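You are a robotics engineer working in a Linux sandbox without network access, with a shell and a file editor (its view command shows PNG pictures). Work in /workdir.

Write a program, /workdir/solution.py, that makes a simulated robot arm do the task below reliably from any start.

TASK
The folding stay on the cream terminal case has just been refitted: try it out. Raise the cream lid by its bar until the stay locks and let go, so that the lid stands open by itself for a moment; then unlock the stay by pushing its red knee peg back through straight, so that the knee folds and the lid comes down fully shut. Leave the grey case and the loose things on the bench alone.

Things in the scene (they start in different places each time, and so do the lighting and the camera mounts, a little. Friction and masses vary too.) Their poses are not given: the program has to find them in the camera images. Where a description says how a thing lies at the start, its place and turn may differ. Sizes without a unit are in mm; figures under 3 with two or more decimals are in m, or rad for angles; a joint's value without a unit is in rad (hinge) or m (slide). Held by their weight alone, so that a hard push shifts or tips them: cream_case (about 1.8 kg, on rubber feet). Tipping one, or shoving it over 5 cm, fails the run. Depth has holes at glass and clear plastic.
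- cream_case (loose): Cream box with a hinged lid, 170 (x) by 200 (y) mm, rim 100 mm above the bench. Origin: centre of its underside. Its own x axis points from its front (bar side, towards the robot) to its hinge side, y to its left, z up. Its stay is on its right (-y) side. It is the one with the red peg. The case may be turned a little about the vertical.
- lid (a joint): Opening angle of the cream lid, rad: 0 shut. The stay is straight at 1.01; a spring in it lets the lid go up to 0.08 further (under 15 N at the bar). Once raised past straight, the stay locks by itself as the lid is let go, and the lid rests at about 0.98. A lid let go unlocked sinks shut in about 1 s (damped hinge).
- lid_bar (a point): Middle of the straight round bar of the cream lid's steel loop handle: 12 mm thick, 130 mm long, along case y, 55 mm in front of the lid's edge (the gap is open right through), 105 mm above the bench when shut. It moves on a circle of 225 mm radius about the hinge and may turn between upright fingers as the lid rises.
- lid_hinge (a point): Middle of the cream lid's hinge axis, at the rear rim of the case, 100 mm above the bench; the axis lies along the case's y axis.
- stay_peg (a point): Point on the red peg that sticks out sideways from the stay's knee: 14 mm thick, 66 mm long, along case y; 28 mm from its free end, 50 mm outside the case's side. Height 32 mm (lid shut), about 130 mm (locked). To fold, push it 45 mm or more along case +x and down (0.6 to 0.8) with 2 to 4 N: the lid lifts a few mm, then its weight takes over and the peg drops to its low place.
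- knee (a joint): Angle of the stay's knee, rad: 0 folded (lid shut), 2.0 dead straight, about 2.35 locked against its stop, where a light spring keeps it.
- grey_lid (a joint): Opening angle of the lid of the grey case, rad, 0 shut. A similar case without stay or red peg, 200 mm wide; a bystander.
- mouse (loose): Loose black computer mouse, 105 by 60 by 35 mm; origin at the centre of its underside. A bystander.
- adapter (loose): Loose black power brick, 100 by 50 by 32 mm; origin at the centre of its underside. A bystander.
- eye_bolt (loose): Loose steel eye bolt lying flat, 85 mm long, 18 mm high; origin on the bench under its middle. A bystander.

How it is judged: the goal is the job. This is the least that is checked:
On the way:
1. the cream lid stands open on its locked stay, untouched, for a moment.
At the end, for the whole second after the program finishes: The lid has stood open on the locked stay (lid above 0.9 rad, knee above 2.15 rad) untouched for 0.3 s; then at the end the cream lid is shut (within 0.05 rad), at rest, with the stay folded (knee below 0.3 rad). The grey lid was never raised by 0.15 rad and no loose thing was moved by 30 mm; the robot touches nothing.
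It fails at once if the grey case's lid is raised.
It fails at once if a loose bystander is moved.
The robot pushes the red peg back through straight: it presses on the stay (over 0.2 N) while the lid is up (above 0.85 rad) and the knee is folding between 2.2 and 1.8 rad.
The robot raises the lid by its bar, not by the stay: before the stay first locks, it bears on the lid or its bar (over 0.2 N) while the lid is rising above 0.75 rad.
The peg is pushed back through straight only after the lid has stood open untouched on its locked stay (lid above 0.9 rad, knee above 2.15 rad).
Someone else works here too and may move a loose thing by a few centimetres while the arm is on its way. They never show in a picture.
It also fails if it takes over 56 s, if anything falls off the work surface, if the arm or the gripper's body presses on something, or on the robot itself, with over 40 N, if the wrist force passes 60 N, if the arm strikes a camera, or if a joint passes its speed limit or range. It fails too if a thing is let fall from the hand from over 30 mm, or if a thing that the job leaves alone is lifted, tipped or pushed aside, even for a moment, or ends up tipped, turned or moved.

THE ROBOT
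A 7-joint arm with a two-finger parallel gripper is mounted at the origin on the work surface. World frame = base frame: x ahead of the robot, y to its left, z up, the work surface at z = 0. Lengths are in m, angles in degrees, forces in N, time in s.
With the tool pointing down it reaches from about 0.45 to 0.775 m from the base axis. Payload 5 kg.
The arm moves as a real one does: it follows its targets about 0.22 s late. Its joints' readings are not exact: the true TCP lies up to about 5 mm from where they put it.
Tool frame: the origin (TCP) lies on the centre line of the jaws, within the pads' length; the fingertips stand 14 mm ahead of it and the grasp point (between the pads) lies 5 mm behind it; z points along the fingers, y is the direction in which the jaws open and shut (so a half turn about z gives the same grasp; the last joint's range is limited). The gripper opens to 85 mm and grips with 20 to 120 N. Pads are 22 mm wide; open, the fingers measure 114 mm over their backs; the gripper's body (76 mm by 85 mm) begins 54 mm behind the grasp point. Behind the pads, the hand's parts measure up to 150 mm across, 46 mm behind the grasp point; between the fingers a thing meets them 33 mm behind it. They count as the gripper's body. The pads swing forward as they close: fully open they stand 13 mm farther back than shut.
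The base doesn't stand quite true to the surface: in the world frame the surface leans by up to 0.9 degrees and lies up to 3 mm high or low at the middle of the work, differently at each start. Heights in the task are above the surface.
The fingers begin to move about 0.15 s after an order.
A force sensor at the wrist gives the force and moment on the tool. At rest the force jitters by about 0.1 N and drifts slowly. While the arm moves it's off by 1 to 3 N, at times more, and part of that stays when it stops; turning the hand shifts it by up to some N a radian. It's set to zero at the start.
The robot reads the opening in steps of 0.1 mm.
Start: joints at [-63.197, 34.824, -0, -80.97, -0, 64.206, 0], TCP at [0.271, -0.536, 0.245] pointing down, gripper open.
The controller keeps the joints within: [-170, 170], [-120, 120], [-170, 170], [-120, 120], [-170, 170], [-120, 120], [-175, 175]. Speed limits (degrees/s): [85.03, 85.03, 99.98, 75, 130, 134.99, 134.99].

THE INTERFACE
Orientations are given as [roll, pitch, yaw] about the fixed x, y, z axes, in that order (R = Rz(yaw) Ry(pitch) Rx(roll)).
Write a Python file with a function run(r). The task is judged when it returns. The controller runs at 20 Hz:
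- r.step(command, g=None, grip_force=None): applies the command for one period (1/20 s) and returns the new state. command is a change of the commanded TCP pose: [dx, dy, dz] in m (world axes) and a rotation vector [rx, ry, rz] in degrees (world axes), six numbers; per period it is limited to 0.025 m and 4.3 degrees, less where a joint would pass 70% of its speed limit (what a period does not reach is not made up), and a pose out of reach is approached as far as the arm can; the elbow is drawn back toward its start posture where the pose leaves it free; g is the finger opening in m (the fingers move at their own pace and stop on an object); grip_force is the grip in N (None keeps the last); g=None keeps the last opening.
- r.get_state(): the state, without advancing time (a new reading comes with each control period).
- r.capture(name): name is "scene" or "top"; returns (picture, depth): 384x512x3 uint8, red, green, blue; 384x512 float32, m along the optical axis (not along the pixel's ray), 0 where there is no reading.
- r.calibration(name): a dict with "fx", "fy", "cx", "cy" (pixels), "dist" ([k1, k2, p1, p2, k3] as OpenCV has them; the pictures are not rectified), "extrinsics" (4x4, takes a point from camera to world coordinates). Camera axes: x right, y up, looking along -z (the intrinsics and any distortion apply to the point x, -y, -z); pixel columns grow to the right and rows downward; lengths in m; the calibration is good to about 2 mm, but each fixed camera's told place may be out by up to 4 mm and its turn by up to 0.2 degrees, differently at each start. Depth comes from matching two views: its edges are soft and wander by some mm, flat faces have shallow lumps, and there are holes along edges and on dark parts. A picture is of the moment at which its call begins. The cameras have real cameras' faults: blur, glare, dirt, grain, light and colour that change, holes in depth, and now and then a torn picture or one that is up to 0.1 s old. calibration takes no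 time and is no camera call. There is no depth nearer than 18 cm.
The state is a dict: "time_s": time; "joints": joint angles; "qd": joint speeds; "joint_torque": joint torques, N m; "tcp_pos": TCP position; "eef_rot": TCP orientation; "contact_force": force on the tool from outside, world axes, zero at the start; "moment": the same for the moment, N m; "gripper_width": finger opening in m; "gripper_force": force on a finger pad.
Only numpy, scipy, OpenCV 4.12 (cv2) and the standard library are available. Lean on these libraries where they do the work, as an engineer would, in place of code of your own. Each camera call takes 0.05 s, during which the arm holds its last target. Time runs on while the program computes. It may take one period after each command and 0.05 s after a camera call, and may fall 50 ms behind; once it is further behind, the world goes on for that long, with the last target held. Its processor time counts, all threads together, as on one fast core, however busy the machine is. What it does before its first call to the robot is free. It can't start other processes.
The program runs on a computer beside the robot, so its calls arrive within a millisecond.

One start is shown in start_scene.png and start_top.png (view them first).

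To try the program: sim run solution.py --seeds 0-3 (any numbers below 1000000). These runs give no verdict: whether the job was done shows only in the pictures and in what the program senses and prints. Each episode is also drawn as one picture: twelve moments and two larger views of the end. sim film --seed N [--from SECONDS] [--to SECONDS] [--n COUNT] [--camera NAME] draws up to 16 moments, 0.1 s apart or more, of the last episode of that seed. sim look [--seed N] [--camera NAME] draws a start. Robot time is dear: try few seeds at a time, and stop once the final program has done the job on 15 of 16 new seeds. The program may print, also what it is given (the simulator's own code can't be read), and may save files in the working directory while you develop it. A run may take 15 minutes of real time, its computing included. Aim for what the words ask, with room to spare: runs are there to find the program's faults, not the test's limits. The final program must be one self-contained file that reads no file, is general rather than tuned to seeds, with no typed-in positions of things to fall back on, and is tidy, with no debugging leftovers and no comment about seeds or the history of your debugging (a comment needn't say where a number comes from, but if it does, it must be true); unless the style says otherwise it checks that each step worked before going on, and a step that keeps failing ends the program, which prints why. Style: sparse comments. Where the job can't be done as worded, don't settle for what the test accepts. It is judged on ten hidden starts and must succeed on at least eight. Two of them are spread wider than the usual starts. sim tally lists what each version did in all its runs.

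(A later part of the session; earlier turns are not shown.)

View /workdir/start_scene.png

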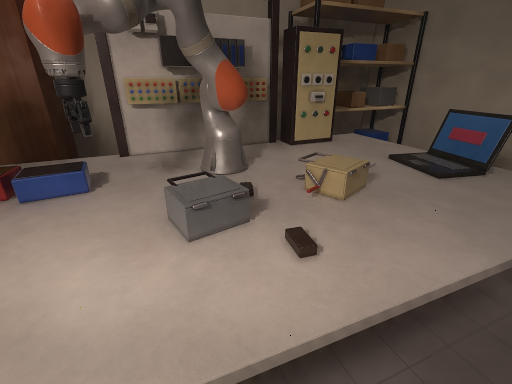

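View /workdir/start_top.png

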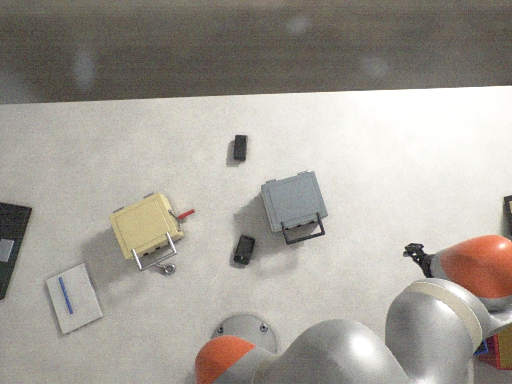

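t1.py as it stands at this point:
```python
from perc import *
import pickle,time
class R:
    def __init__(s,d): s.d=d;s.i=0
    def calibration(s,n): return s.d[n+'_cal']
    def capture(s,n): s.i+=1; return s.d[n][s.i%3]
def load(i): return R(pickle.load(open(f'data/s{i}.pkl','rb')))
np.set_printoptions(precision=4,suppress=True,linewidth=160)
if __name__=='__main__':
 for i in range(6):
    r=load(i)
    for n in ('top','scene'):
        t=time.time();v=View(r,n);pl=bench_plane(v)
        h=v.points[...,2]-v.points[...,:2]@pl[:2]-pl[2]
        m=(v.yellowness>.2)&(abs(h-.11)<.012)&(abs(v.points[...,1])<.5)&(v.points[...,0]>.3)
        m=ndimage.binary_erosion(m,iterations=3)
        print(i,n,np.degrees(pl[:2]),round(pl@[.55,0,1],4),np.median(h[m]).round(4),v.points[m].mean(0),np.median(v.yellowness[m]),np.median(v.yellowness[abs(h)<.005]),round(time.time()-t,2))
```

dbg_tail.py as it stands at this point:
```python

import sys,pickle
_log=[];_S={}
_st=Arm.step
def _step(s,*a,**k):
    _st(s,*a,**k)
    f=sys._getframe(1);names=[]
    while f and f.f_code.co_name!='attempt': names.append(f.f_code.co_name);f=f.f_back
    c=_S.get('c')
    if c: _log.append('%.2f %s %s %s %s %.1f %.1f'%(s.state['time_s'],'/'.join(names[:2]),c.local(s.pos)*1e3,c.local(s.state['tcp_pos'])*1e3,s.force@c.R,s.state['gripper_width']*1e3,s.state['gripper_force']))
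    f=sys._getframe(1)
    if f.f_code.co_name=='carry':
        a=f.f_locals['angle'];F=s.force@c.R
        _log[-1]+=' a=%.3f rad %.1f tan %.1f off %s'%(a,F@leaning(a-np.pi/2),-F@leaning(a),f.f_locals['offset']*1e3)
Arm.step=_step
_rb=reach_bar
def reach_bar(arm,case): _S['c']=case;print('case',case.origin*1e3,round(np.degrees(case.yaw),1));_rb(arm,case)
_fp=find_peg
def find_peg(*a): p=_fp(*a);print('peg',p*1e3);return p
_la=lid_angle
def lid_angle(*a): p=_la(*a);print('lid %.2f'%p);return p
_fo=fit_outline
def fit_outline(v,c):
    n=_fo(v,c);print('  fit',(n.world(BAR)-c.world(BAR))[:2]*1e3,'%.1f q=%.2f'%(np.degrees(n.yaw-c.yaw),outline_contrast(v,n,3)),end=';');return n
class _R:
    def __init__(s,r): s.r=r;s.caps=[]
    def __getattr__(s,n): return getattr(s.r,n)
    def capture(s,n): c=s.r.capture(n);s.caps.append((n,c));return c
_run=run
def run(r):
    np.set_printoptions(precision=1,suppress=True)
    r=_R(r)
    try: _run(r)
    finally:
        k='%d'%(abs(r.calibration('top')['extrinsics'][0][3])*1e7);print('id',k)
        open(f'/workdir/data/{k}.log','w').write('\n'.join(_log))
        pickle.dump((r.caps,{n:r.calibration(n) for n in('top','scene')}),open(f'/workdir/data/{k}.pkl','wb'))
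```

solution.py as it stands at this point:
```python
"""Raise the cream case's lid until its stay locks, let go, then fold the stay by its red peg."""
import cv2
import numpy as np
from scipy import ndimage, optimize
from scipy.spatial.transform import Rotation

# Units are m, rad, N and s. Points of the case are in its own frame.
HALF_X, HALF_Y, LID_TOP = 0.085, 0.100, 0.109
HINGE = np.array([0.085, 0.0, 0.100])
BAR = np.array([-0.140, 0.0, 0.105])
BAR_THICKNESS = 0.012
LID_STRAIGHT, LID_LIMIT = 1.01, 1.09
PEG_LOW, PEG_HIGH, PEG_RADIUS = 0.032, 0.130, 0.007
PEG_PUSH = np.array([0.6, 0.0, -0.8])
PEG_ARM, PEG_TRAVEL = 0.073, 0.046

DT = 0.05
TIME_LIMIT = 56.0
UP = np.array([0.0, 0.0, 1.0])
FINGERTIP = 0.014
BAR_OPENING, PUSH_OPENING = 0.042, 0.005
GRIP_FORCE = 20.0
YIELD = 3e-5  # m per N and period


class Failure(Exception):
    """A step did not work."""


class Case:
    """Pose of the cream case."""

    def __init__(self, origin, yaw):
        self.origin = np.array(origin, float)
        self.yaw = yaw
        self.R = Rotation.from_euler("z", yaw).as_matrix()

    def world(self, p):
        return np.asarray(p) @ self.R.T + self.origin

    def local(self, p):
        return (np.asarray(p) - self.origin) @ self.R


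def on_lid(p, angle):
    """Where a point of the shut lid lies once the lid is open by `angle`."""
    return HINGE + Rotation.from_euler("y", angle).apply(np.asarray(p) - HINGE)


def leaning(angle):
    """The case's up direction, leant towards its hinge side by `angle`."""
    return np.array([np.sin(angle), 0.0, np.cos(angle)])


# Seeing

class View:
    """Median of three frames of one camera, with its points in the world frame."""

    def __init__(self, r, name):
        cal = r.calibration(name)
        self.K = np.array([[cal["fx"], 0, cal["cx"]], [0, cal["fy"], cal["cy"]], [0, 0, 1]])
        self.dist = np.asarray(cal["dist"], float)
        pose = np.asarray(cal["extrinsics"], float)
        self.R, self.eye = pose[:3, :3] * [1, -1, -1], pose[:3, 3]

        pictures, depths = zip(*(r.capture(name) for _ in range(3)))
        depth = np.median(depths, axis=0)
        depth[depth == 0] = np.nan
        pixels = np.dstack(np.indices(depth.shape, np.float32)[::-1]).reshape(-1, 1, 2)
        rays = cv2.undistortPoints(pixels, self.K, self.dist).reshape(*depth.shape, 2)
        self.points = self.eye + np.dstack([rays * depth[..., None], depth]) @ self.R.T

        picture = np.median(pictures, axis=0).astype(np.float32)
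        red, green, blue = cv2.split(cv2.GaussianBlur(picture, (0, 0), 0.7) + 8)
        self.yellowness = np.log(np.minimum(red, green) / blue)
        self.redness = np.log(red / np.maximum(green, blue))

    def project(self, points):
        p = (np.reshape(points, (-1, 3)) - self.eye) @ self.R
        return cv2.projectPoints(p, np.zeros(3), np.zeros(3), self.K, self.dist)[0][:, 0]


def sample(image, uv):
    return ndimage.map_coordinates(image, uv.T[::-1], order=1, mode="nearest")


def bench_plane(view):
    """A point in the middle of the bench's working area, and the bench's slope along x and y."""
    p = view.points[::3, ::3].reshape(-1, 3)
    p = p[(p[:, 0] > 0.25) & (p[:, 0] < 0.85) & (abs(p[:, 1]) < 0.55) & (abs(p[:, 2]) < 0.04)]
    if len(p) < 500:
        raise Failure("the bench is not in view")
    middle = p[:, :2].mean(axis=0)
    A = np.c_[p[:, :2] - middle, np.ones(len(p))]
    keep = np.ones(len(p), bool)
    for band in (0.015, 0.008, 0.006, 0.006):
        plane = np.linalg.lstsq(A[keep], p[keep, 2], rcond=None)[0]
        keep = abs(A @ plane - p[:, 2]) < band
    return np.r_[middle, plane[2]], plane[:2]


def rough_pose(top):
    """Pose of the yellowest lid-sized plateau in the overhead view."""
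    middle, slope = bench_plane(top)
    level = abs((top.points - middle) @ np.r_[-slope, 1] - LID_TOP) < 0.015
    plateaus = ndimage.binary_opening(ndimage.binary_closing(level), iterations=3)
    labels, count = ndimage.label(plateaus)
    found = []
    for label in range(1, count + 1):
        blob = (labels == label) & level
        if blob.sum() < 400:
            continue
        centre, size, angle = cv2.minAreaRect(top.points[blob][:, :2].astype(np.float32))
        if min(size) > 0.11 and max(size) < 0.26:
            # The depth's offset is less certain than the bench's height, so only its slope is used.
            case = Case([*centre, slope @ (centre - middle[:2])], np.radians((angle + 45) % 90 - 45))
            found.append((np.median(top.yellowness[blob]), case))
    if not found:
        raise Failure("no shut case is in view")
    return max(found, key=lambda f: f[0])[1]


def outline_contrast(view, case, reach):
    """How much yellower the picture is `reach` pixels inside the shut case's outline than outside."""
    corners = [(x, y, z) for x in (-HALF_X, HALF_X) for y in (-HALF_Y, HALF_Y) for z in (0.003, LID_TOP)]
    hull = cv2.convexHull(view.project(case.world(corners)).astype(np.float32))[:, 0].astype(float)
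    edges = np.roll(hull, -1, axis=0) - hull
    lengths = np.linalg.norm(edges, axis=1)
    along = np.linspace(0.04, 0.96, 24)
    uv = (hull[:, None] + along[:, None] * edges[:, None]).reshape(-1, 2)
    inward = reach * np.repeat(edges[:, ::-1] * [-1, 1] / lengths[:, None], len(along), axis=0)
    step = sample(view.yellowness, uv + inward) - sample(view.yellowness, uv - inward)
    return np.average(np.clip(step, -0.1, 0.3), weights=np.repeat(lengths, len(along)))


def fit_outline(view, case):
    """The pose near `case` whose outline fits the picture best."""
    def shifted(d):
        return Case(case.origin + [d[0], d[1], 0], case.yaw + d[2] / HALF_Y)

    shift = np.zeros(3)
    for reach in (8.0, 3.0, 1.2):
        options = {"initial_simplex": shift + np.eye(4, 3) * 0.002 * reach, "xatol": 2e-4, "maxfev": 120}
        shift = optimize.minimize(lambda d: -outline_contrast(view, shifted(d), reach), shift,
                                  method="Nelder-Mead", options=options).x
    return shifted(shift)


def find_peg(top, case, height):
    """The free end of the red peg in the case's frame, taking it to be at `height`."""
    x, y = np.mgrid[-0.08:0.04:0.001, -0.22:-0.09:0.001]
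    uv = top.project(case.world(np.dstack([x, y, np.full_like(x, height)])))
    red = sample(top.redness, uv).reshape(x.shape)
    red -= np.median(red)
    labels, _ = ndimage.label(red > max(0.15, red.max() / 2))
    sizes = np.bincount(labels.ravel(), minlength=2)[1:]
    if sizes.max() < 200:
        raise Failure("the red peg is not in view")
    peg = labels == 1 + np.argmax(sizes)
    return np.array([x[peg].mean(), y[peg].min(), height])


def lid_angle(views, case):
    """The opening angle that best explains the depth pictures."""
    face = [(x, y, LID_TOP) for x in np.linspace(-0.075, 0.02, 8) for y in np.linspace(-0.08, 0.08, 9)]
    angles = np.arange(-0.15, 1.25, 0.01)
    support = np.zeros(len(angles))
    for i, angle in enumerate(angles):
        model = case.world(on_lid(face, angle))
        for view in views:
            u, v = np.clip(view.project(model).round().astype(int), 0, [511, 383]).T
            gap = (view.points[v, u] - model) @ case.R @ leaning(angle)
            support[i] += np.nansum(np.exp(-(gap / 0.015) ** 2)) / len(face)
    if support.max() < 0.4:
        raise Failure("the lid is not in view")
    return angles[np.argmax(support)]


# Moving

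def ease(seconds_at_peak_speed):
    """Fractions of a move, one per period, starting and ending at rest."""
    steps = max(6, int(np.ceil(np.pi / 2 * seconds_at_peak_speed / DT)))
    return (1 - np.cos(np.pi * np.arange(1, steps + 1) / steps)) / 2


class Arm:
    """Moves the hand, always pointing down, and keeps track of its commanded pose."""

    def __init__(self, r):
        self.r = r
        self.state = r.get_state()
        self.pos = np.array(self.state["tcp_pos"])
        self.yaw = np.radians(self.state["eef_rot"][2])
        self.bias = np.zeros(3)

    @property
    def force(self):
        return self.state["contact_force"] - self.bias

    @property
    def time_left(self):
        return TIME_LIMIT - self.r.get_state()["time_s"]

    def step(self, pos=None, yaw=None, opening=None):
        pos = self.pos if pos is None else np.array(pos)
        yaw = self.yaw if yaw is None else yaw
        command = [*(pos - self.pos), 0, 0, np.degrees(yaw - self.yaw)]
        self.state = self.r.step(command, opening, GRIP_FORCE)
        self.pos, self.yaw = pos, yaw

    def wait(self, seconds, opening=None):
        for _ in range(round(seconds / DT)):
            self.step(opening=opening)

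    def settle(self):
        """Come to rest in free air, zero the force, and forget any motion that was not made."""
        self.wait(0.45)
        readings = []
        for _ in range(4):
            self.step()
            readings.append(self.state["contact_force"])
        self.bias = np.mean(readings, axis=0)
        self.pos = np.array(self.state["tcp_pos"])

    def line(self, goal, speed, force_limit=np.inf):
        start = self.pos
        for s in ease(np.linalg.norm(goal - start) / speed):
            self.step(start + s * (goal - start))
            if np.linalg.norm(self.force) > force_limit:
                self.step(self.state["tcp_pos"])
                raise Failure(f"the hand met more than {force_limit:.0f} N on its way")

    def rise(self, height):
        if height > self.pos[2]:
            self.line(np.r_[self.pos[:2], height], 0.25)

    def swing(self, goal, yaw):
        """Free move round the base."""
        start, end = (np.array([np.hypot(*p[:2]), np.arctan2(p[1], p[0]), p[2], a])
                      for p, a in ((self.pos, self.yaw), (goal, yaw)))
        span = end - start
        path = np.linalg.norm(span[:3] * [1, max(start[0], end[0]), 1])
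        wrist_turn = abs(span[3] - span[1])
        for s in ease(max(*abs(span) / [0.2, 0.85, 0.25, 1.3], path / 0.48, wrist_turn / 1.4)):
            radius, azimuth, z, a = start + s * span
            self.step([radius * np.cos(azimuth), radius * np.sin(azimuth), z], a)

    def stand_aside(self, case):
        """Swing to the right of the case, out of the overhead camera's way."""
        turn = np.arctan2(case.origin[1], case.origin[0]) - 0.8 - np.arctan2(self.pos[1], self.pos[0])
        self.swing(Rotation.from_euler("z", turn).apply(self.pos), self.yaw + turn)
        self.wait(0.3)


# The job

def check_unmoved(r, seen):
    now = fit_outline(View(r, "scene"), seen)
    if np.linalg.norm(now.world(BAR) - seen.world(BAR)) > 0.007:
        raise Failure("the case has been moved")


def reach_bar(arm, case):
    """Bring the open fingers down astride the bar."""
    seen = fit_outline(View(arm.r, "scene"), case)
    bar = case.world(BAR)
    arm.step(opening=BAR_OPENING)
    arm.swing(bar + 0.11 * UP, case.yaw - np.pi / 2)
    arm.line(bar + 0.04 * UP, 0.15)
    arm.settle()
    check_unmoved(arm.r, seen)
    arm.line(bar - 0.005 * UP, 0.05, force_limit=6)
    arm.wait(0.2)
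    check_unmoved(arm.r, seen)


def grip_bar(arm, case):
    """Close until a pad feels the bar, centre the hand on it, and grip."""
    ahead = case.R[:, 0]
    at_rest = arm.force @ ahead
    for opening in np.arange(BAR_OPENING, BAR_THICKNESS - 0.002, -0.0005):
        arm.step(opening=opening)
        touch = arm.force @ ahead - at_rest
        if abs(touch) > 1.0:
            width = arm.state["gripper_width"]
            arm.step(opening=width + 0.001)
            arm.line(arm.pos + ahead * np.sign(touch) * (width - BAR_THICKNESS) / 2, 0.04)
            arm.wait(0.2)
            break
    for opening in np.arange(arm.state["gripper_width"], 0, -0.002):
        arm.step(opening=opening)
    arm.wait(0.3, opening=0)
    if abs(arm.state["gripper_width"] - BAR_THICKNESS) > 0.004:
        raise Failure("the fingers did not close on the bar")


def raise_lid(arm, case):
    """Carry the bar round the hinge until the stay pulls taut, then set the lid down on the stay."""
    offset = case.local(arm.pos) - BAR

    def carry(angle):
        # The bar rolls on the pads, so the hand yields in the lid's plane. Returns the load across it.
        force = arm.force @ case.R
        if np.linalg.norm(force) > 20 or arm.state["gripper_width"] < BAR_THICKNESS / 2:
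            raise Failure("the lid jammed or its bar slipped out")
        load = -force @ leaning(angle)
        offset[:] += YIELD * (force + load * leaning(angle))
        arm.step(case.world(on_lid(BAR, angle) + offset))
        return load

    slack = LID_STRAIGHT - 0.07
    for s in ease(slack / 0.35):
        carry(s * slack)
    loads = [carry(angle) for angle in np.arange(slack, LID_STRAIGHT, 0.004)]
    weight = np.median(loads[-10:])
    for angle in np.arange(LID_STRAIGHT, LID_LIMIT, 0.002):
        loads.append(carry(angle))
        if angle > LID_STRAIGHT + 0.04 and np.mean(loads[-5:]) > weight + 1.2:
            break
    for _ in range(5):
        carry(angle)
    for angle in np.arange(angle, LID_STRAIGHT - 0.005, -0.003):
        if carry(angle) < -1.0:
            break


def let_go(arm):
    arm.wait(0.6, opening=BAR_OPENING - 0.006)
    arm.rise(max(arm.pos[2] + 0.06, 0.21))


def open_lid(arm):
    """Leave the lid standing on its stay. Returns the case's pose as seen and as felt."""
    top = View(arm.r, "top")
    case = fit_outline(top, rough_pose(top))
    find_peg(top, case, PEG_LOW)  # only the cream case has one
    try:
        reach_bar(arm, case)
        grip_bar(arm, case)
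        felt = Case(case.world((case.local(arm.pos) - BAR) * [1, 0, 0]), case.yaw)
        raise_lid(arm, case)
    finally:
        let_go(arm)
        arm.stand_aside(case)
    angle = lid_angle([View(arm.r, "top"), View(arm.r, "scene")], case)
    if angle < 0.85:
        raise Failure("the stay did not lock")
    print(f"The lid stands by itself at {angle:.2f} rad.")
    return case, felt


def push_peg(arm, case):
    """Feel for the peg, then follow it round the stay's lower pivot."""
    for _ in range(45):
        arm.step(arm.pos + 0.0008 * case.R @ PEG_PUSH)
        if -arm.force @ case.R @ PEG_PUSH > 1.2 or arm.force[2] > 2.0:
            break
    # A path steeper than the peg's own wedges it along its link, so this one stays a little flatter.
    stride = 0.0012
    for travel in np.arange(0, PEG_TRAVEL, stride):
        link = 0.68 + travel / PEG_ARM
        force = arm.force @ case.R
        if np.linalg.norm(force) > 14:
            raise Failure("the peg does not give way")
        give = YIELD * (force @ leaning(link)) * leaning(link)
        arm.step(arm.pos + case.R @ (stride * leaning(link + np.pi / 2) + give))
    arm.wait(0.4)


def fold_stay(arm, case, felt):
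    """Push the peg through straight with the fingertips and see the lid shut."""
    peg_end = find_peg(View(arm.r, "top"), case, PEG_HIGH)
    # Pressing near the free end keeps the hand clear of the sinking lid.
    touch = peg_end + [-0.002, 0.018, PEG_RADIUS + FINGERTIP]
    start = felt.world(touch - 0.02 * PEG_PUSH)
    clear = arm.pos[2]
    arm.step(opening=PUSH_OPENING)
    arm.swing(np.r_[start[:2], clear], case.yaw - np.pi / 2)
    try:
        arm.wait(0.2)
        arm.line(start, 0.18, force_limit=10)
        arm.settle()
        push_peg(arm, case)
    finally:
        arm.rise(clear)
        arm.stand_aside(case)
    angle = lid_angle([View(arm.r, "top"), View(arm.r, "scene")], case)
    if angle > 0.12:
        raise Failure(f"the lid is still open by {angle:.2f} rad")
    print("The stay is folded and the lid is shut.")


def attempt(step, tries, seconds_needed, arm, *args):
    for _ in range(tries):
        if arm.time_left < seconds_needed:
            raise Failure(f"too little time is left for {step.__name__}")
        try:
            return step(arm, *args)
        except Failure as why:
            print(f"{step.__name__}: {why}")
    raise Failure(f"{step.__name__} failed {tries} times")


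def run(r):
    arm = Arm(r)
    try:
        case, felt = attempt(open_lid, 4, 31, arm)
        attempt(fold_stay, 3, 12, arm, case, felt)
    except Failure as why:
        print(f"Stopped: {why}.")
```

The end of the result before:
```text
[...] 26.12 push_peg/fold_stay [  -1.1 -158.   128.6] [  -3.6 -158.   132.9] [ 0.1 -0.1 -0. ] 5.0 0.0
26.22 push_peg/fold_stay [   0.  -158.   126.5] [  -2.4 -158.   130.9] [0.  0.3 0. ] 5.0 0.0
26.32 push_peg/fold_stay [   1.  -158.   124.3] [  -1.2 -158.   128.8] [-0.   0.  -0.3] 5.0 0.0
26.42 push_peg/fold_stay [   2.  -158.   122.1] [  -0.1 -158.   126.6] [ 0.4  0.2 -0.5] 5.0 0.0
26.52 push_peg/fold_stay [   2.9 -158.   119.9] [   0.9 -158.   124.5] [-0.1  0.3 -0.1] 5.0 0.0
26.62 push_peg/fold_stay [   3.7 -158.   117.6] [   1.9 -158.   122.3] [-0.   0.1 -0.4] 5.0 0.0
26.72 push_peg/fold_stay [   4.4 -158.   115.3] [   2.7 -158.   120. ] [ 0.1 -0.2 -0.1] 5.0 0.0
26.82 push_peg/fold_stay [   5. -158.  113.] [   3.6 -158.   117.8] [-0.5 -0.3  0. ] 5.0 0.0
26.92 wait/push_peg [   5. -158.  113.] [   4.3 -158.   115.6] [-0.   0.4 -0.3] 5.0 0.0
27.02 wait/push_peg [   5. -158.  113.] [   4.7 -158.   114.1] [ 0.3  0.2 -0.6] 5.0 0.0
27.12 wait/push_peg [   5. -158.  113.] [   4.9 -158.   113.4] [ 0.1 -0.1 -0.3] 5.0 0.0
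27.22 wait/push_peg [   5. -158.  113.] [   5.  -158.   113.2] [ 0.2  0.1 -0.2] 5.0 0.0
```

```bash
cd /workdir; sim film --seed 4 --from 16 --to 29 --n 12 --camera scene
```

View /workdir/pics/film_10_4.png

```text
picture: /workdir/pics/part_0_4.png
```

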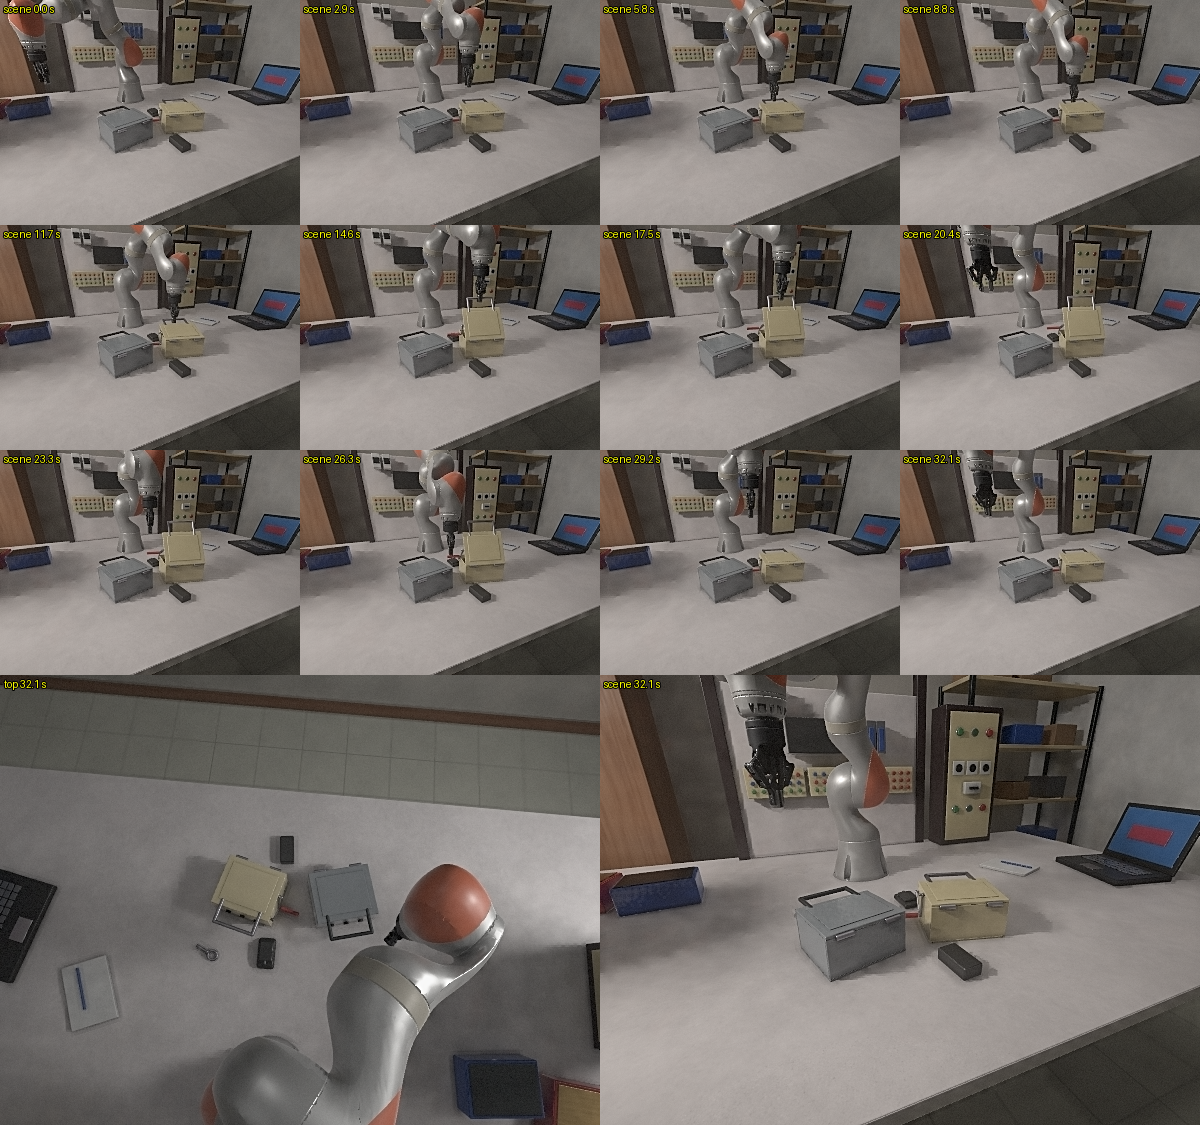

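```bash
cd /workdir; python3 - <<'E'
s=open('solution.py').read()
def rep(a,b):
    global s
    assert s.count(a)==1,a
    s=s.replace(a,b)
def between(a,b,new):
    global s
    i=s.index(a);j=s.index(b,i);s=s[:i]+new+s[j:]
rep("        self.points = self.eye + np.dstack([rays * depth[..., None], depth]) @ self.R.T\n",
"        self.rays = np.dstack([rays, np.ones(depth.shape)]) @ self.R.T\n        self.points = self.eye + self.rays * depth[..., None]\n")
between("    level = abs((top.points","        if min(size)",'''    normal = np.r_[-slope, 1]
    height = (top.points - middle) @ normal
    yellow = top.yellowness > np.median(top.yellowness[abs(height) < 0.01]) + 0.12
    level = (abs(height - LID_TOP) < 0.015) | (np.isnan(height) & yellow)
    labels, count = ndimage.label(ndimage.binary_opening(ndimage.binary_closing(level), iterations=3))
    drop = LID_TOP - (top.eye - middle * [1, 1, 0]) @ normal
    found = []
    for label in range(1, count + 1):
        blob = labels == label
        if np.isfinite(height[blob]).sum() < 200:
            continue
        rays = top.rays[blob]
        lid = top.eye + rays * (drop / (rays @ normal))[:, None]
        centre, size, angle = cv2.minAreaRect(lid[:, :2].astype(np.float32))
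''')
between("    for i, angle in enumerate(angles):","    if support.max()",'''    for view in views:
        depth_offset = bench_plane(view)[0] * UP
        for i, angle in enumerate(angles):
            model = case.world(on_lid(face, angle)) + depth_offset
            u, v = np.clip(view.project(model).round().astype(int), 0, [511, 383]).T
            gap = (view.points[v, u] - model) @ case.R @ leaning(angle)
            support[i] += np.nansum(np.exp(-(gap / 0.015) ** 2)) / len(face)
''')
between("def check_unmoved","def reach_bar",'''def check_unmoved(r, seen):
    """The arm hides the case from above, so this uses the scene camera."""
    scene = View(r, "scene")
    now = fit_outline(scene, seen)
    fits_better = outline_contrast(scene, now, 1.2) > 1.07 * outline_contrast(scene, seen, 1.2)
    if fits_better and np.linalg.norm(now.world(BAR) - seen.world(BAR)) > 0.006:
        raise Failure("the case has been moved")


''')
rep("bar - 0.005 * UP, 0.05,","bar - 0.005 * UP, 0.04,")
rep("0.06, 0.21)","0.06, 0.23)")
rep("angle > 0.12","angle > 0.05")
rep("4, 31, arm","4, 32, arm");rep("3, 12, arm","3, 13, arm")
rep('print("The stay is folded and the lid is shut.")','print(f"The stay is folded and the lid is shut ({angle:.2f} rad).")')
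open('solution.py','w').write(s)
E
cat > t4.py <<'E'
from solution import *
import pickle
from t1 import load
for i in range(6):
    r=load(i);v=View(r,'top');c0=rough_pose(v);c=fit_outline(v,c0);s=View(r,'scene');seen=fit_outline(s,c)
    res=[]
    for d in (0,.01,.015,.03,.05):
        n=0
        for a in np.arange(8)*np.pi/4:
            try: check_unmoved(r,Case(seen.origin+[d*np.cos(a),d*np.sin(a),0],seen.yaw))
            except Failure: n+=1
        res.append(n)
    print(c.origin,c.local(c0.origin)*1e3,round(lid_angle([v,s],c),2),res)
class P:
    def __init__(s,caps,cal): s.c=list(caps);s.cal=cal
    def calibration(s,n): return s.cal[n]
    def capture(s,n): m,c=s.c.pop(0);assert m==n;return c
for k in('3206018','3183145'):
    caps,cal=pickle.load(open(f'data/{k}.pkl','rb'));v=View(P(caps,cal),'top');c=fit_outline(v,rough_pose(v))
    for j in(12,21):
        p=P(caps[j:],cal);print(lid_angle([View(p,'top'),View(p,'scene')],c))
E
python3 t4.py
```

```text
[0.5544 0.3129 0.0029] [-4.9946 -2.6755  0.    ] 0.02 [0, 8, 8, 8, 8]
[ 0.6101 -0.0918 -0.0013] [-6.8725 -1.0663  0.    ] 0.0 [0, 8, 8, 8, 8]
[0.6169 0.1596 0.0018] [-3.3322 -2.8876  0.    ] 0.0 [0, 8, 8, 8, 8]
[ 0.578  -0.1977  0.    ] [-3.4154  4.2794  0.    ] -0.02 [0, 8, 8, 8, 8]
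[ 0.5821  0.1222 -0.0009] [-3.4041 -3.7459  0.    ] 0.01 [0, 8, 8, 8, 8]
[ 0.5704 -0.2191 -0.0028] [-2.128  0.627  0.   ] 0.01 [0, 8, 8, 8, 8]
1.0100000000000011
0.020000000000000157
1.0200000000000011
0.010000000000000148
```

```bash
cd /workdir; sim run solution.py --seeds 100-105
```

```text
seed 100: ran (33.85 s, 0.1 s of it while the program computed)
  peaks (forces smoothed over 0.04 s; joint_speed as a share of its limit): {'wrist_N': 6.53, 'joint_speed': 0.49}
  printed:
    The lid stands by itself at 1.02 rad.
    The stay is folded and the lid is shut (0.00 rad).
seed 101: ran (32.91 s, 0.11 s of it while the program computed)
  peaks (forces smoothed over 0.04 s; joint_speed as a share of its limit): {'wrist_N': 7.17, 'joint_speed': 0.55}
  printed:
    The lid stands by itself at 0.98 rad.
    The stay is folded and the lid is shut (-0.03 rad).
seed 102: ran (40.8 s)
  peaks (forces smoothed over 0.04 s; joint_speed as a share of its limit): {'wrist_N': 6.31, 'joint_speed': 0.56}; upsets: ['cream_case was moved 26 mm at 2.4 s']
  printed:
    open_lid: the case has been moved
    The lid stands by itself at 0.99 rad.
    The stay is folded and the lid is shut (0.01 rad).
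seed 103: ran (37.75 s, 0.05 s of it while the program computed)
  peaks (forces smoothed over 0.04 s; joint_speed as a share of its limit): {'wrist_N': 6.77, 'joint_speed': 0.52}; upsets: ['cream_case was moved 18 mm at 1.3 s']
  printed:
    open_lid: the case has been moved
    The lid stands by itself at 0.98 rad.
    The stay is folded and the lid is shut (0.00 rad).
seed 104: ran (32.65 s, 0.05 s of it while the program computed)
  peaks (forces smoothed over 0.04 s; joint_speed as a share of its limit): {'wrist_N': 6.6, 'joint_speed': 0.52}
  printed:
    The lid stands by itself at 1.02 rad.
    The stay is folded and the lid is shut (0.00 rad).
seed 105: ran (41.35 s)
  peaks (forces smoothed over 0.04 s; joint_speed as a share of its limit): {'wrist_N': 9.59, 'joint_speed': 0.51}; upsets: ['cream_case was moved 29 mm at 4.2 s']
  printed:
    open_lid: the case has been moved
    The lid stands by itself at 0.98 rad.
    The stay is folded and the lid is shut (-0.01 rad).
seed 100 drawn, picture: /workdir/pics/film_16_100.png
seed 101 drawn, picture: /workdir/pics/film_16_101.png
seed 102 drawn, picture: /workdir/pics/film_16_102.png
seed 103 drawn, picture: /workdir/pics/film_16_103.png
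seed 104 drawn, picture: /workdir/pics/film_16_104.png
seed 105 drawn, picture: /workdir/pics/film_16_105.png
6 run
```

```bash
cd /workdir; sim run solution.py --seeds 106-115 | grep -v drawn; python3 - <<'E'
import cv2,glob,numpy as np
t=[]
for s in range(100,116):
    im=cv2.imread(glob.glob(f'pics/film_*_{s}.png')[0])
    a=np.hstack([im[225:450,900:1200][20:200,50:250],im[450:675,0:300][20:200,50:250],cv2.resize(im[675:,600:],(300,225),interpolation=cv2.INTER_AREA)[20:200,50:250]])
    cv2.putText(a,str(s),(3,175),0,.5,(0,255,255));t.append(a)
t+= [t[0]*0]*2
cv2.imwrite('pics/sum.png',np.vstack([np.hstack(t[i:i+3]) for i in range(0,18,3)]))
E
```

View /workdir/pics/sum.png

```text
seed 106: ran (32.6 s, 0.05 s of it while the program computed)
  peaks (forces smoothed over 0.04 s; joint_speed as a share of its limit): {'wrist_N': 6.72, 'joint_speed': 0.51}
  printed:
    The lid stands by itself at 0.97 rad.
    The stay is folded and the lid is shut (0.00 rad).
seed 107: ran (33.31 s, 0.06 s of it while the program computed)
  peaks (forces smoothed over 0.04 s; joint_speed as a share of its limit): {'wrist_N': 6.09, 'joint_speed': 0.51}
  printed:
    The lid stands by itself at 1.01 rad.
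    The stay is folded and the lid is shut (-0.01 rad).
seed 108: ran (40.32 s, 0.07 s of it while the program computed)
  peaks (forces smoothed over 0.04 s; joint_speed as a share of its limit): {'wrist_N': 6.76, 'joint_speed': 0.51}; upsets: ['cream_case was moved 27 mm at 3.0 s']
  printed:
    open_lid: the case has been moved
    The lid stands by itself at 0.97 rad.
    The stay is folded and the lid is shut (-0.01 rad).
seed 109: ran (32.85 s)
  peaks (forces smoothed over 0.04 s; joint_speed as a share of its limit): {'wrist_N': 6.65, 'joint_speed': 0.53}
  printed:
    The lid stands by itself at 0.96 rad.
    The stay is folded and the lid is shut (-0.03 rad).
seed 110: ran (31.0 s)
  peaks (forces smoothed over 0.04 s; joint_speed as a share of its limit): {'wrist_N': 7.2, 'joint_speed': 0.57}
  printed:
    The lid stands by itself at 1.00 rad.
    The stay is folded and the lid is shut (-0.03 rad).
seed 111: ran (34.1 s)
  peaks (forces smoothed over 0.04 s; joint_speed as a share of its limit): {'wrist_N': 5.22, 'joint_speed': 0.49}
  printed:
    The lid stands by itself at 0.96 rad.
    The stay is folded and the lid is shut (-0.01 rad).
seed 112: ran (33.75 s, 0.05 s of it while the program computed)
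  peaks (forces smoothed over 0.04 s; joint_speed as a share of its limit): {'wrist_N': 6.08, 'joint_speed': 0.5}
  printed:
    The lid stands by itself at 0.98 rad.
    The stay is folded and the lid is shut (-0.03 rad).
seed 113: ran (32.9 s, 0.05 s of it while the program computed)
  peaks (forces smoothed over 0.04 s; joint_speed as a share of its limit): {'wrist_N': 8.83, 'joint_speed': 0.48}
  printed:
    The lid stands by itself at 0.96 rad.
    The stay is folded and the lid is shut (0.01 rad).
seed 114: ran (32.3 s)
  peaks (forces smoothed over 0.04 s; joint_speed as a share of its limit): {'wrist_N': 6.69, 'joint_speed': 0.53}
  printed:
    The lid stands by itself at 0.98 rad.
    The stay is folded and the lid is shut (-0.03 rad).
seed 115: ran (33.25 s, 0.05 s of it while the program computed)
  peaks (forces smoothed over 0.04 s; joint_speed as a share of its limit): {'wrist_N': 7.42, 'joint_speed': 0.48}
  printed:
    The lid stands by itself at 0.99 rad.
    The stay is folded and the lid is shut (-0.01 rad).
10 run
```

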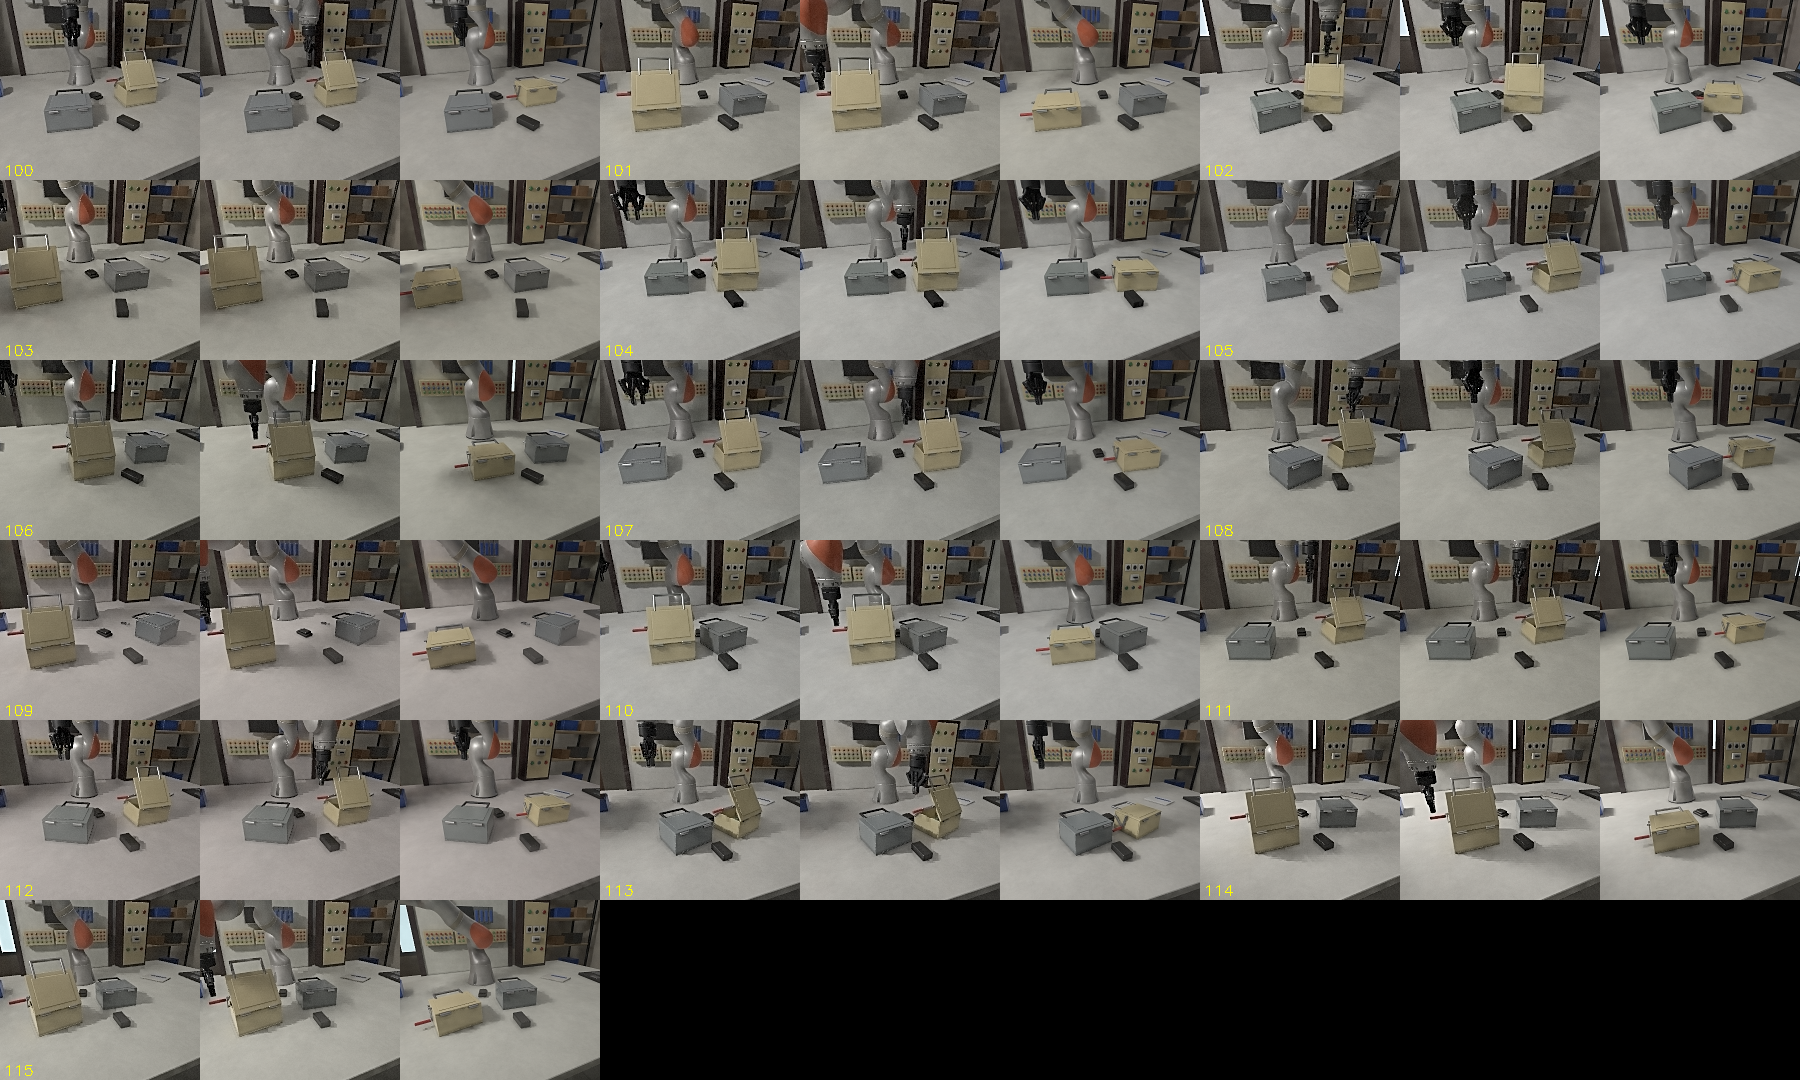

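```bash
cd /workdir; sim tally; sed -n '/^# Moving/,$p' solution.py; grep -n "open(\|pickle\|seed" solution.py
```

```text
version 1, cap.py: 6 runs, on seeds 0-5; peak wrist force 0 N, highest fall 0 mm, largest shift of a thing to be left alone 0 mm
version 2, exp.py: 1 runs, on seeds 2; peak wrist force 16 N, highest fall 0 mm, largest shift of a thing to be left alone 0 mm
version 3, dbg.py: 1 runs, on seeds 2; peak wrist force 14 N, highest fall 0 mm, largest shift of a thing to be left alone 0 mm
version 4, dbg.py: 2 runs, on seeds 4-5; peak wrist force 7 N, highest fall 0 mm, largest shift of a thing to be left alone 0 mm
version 5, solution.py as it stands: 16 runs, on seeds 100-115; peak wrist force 10 N, highest fall 0 mm, largest shift of a thing to be left alone 0 mm
# Moving

def ease(seconds_at_peak_speed):
    """Fractions of a move, one per period, starting and ending at rest."""
    steps = max(6, int(np.ceil(np.pi / 2 * seconds_at_peak_speed / DT)))
    return (1 - np.cos(np.pi * np.arange(1, steps + 1) / steps)) / 2


class Arm:
    """Moves the hand, always pointing down, and keeps track of its commanded pose."""

    def __init__(self, r):
        self.r = r
        self.state = r.get_state()
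        self.pos = np.array(self.state["tcp_pos"])
        self.yaw = np.radians(self.state["eef_rot"][2])
        self.bias = np.zeros(3)

    @property
    def force(self):
        return self.state["contact_force"] - self.bias

    @property
    def time_left(self):
        return TIME_LIMIT - self.r.get_state()["time_s"]

    def step(self, pos=None, yaw=None, opening=None):
        pos = self.pos if pos is None else np.array(pos)
        yaw = self.yaw if yaw is None else yaw
        command = [*(pos - self.pos), 0, 0, np.degrees(yaw - self.yaw)]
        self.state = self.r.step(command, opening, GRIP_FORCE)
        self.pos, self.yaw = pos, yaw

    def wait(self, seconds, opening=None):
        for _ in range(round(seconds / DT)):
            self.step(opening=opening)

    def settle(self):
        """Come to rest in free air, zero the force, and forget any motion that was not made."""
        self.wait(0.45)
        readings = []
        for _ in range(4):
            self.step()
            readings.append(self.state["contact_force"])
        self.bias = np.mean(readings, axis=0)
        self.pos = np.array(self.state["tcp_pos"])

    def line(self, goal, speed, force_limit=np.inf):
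        start = self.pos
        for s in ease(np.linalg.norm(goal - start) / speed):
            self.step(start + s * (goal - start))
            if np.linalg.norm(self.force) > force_limit:
                self.step(self.state["tcp_pos"])
                raise Failure(f"the hand met more than {force_limit:.0f} N on its way")

    def rise(self, height):
        if height > self.pos[2]:
            self.line(np.r_[self.pos[:2], height], 0.25)

    def swing(self, goal, yaw):
        """Free move round the base."""
        start, end = (np.array([np.hypot(*p[:2]), np.arctan2(p[1], p[0]), p[2], a])
                      for p, a in ((self.pos, self.yaw), (goal, yaw)))
        span = end - start
        path = np.linalg.norm(span[:3] * [1, max(start[0], end[0]), 1])
        wrist_turn = abs(span[3] - span[1])
        for s in ease(max(*abs(span) / [0.2, 0.85, 0.25, 1.3], path / 0.48, wrist_turn / 1.4)):
            radius, azimuth, z, a = start + s * span
            self.step([radius * np.cos(azimuth), radius * np.sin(azimuth), z], a)

    def stand_aside(self, case):
        """Swing to the right of the case, out of the overhead camera's way."""
        turn = np.arctan2(case.origin[1], case.origin[0]) - 0.8 - np.arctan2(self.pos[1], self.pos[0])
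        self.swing(Rotation.from_euler("z", turn).apply(self.pos), self.yaw + turn)
        self.wait(0.3)


# The job

def check_unmoved(r, seen):
    """The arm hides the case from above, so this uses the scene camera."""
    scene = View(r, "scene")
    now = fit_outline(scene, seen)
    fits_better = outline_contrast(scene, now, 1.2) > 1.07 * outline_contrast(scene, seen, 1.2)
    if fits_better and np.linalg.norm(now.world(BAR) - seen.world(BAR)) > 0.006:
        raise Failure("the case has been moved")


def reach_bar(arm, case):
    """Bring the open fingers down astride the bar."""
    seen = fit_outline(View(arm.r, "scene"), case)
    bar = case.world(BAR)
    arm.step(opening=BAR_OPENING)
    arm.swing(bar + 0.11 * UP, case.yaw - np.pi / 2)
    arm.line(bar + 0.04 * UP, 0.15)
    arm.settle()
    check_unmoved(arm.r, seen)
    arm.line(bar - 0.005 * UP, 0.04, force_limit=6)
    arm.wait(0.2)
    check_unmoved(arm.r, seen)


def grip_bar(arm, case):
    """Close until a pad feels the bar, centre the hand on it, and grip."""
    ahead = case.R[:, 0]
    at_rest = arm.force @ ahead
    for opening in np.arange(BAR_OPENING, BAR_THICKNESS - 0.002, -0.0005):
        arm.step(opening=opening)
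        touch = arm.force @ ahead - at_rest
        if abs(touch) > 1.0:
            width = arm.state["gripper_width"]
            arm.step(opening=width + 0.001)
            arm.line(arm.pos + ahead * np.sign(touch) * (width - BAR_THICKNESS) / 2, 0.04)
            arm.wait(0.2)
            break
    for opening in np.arange(arm.state["gripper_width"], 0, -0.002):
        arm.step(opening=opening)
    arm.wait(0.3, opening=0)
    if abs(arm.state["gripper_width"] - BAR_THICKNESS) > 0.004:
        raise Failure("the fingers did not close on the bar")


def raise_lid(arm, case):
    """Carry the bar round the hinge until the stay pulls taut, then set the lid down on the stay."""
    offset = case.local(arm.pos) - BAR

    def carry(angle):
        # The bar rolls on the pads, so the hand yields in the lid's plane. Returns the load across it.
        force = arm.force @ case.R
        if np.linalg.norm(force) > 20 or arm.state["gripper_width"] < BAR_THICKNESS / 2:
            raise Failure("the lid jammed or its bar slipped out")
        load = -force @ leaning(angle)
        offset[:] += YIELD * (force + load * leaning(angle))
        arm.step(case.world(on_lid(BAR, angle) + offset))
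        return load

    slack = LID_STRAIGHT - 0.07
    for s in ease(slack / 0.35):
        carry(s * slack)
    loads = [carry(angle) for angle in np.arange(slack, LID_STRAIGHT, 0.004)]
    weight = np.median(loads[-10:])
    for angle in np.arange(LID_STRAIGHT, LID_LIMIT, 0.002):
        loads.append(carry(angle))
        if angle > LID_STRAIGHT + 0.04 and np.mean(loads[-5:]) > weight + 1.2:
            break
    for _ in range(5):
        carry(angle)
    for angle in np.arange(angle, LID_STRAIGHT - 0.005, -0.003):
        if carry(angle) < -1.0:
            break


def let_go(arm):
    arm.wait(0.6, opening=BAR_OPENING - 0.006)
    arm.rise(max(arm.pos[2] + 0.06, 0.23))


def open_lid(arm):
    """Leave the lid standing on its stay. Returns the case's pose as seen and as felt."""
    top = View(arm.r, "top")
    case = fit_outline(top, rough_pose(top))
    find_peg(top, case, PEG_LOW)  # only the cream case has one
    try:
        reach_bar(arm, case)
        grip_bar(arm, case)
        felt = Case(case.world((case.local(arm.pos) - BAR) * [1, 0, 0]), case.yaw)
        raise_lid(arm, case)
    finally:
        let_go(arm)
        arm.stand_aside(case)
    angle = lid_angle([View(arm.r, "top"), View(arm.r, "scene")], case)
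    if angle < 0.85:
        raise Failure("the stay did not lock")
    print(f"The lid stands by itself at {angle:.2f} rad.")
    return case, felt


def push_peg(arm, case):
    """Feel for the peg, then follow it round the stay's lower pivot."""
    for _ in range(45):
        arm.step(arm.pos + 0.0008 * case.R @ PEG_PUSH)
        if -arm.force @ case.R @ PEG_PUSH > 1.2 or arm.force[2] > 2.0:
            break
    # A path steeper than the peg's own wedges it along its link, so this one stays a little flatter.
    stride = 0.0012
    for travel in np.arange(0, PEG_TRAVEL, stride):
        link = 0.68 + travel / PEG_ARM
        force = arm.force @ case.R
        if np.linalg.norm(force) > 14:
            raise Failure("the peg does not give way")
        give = YIELD * (force @ leaning(link)) * leaning(link)
        arm.step(arm.pos + case.R @ (stride * leaning(link + np.pi / 2) + give))
    arm.wait(0.4)


def fold_stay(arm, case, felt):
    """Push the peg through straight with the fingertips and see the lid shut."""
    peg_end = find_peg(View(arm.r, "top"), case, PEG_HIGH)
    # Pressing near the free end keeps the hand clear of the sinking lid.
    touch = peg_end + [-0.002, 0.018, PEG_RADIUS + FINGERTIP]
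    start = felt.world(touch - 0.02 * PEG_PUSH)
    clear = arm.pos[2]
    arm.step(opening=PUSH_OPENING)
    arm.swing(np.r_[start[:2], clear], case.yaw - np.pi / 2)
    try:
        arm.wait(0.2)
        arm.line(start, 0.18, force_limit=10)
        arm.settle()
        push_peg(arm, case)
    finally:
        arm.rise(clear)
        arm.stand_aside(case)
    angle = lid_angle([View(arm.r, "top"), View(arm.r, "scene")], case)
    if angle > 0.05:
        raise Failure(f"the lid is still open by {angle:.2f} rad")
    print(f"The stay is folded and the lid is shut ({angle:.2f} rad).")


def attempt(step, tries, seconds_needed, arm, *args):
    for _ in range(tries):
        if arm.time_left < seconds_needed:
            raise Failure(f"too little time is left for {step.__name__}")
        try:
            return step(arm, *args)
        except Failure as why:
            print(f"{step.__name__}: {why}")
    raise Failure(f"{step.__name__} failed {tries} times")


def run(r):
    arm = Arm(r)
    try:
        case, felt = attempt(open_lid, 4, 32, arm)
        attempt(fold_stay, 3, 13, arm, case, felt)
    except Failure as why:
        print(f"Stopped: {why}.")
```

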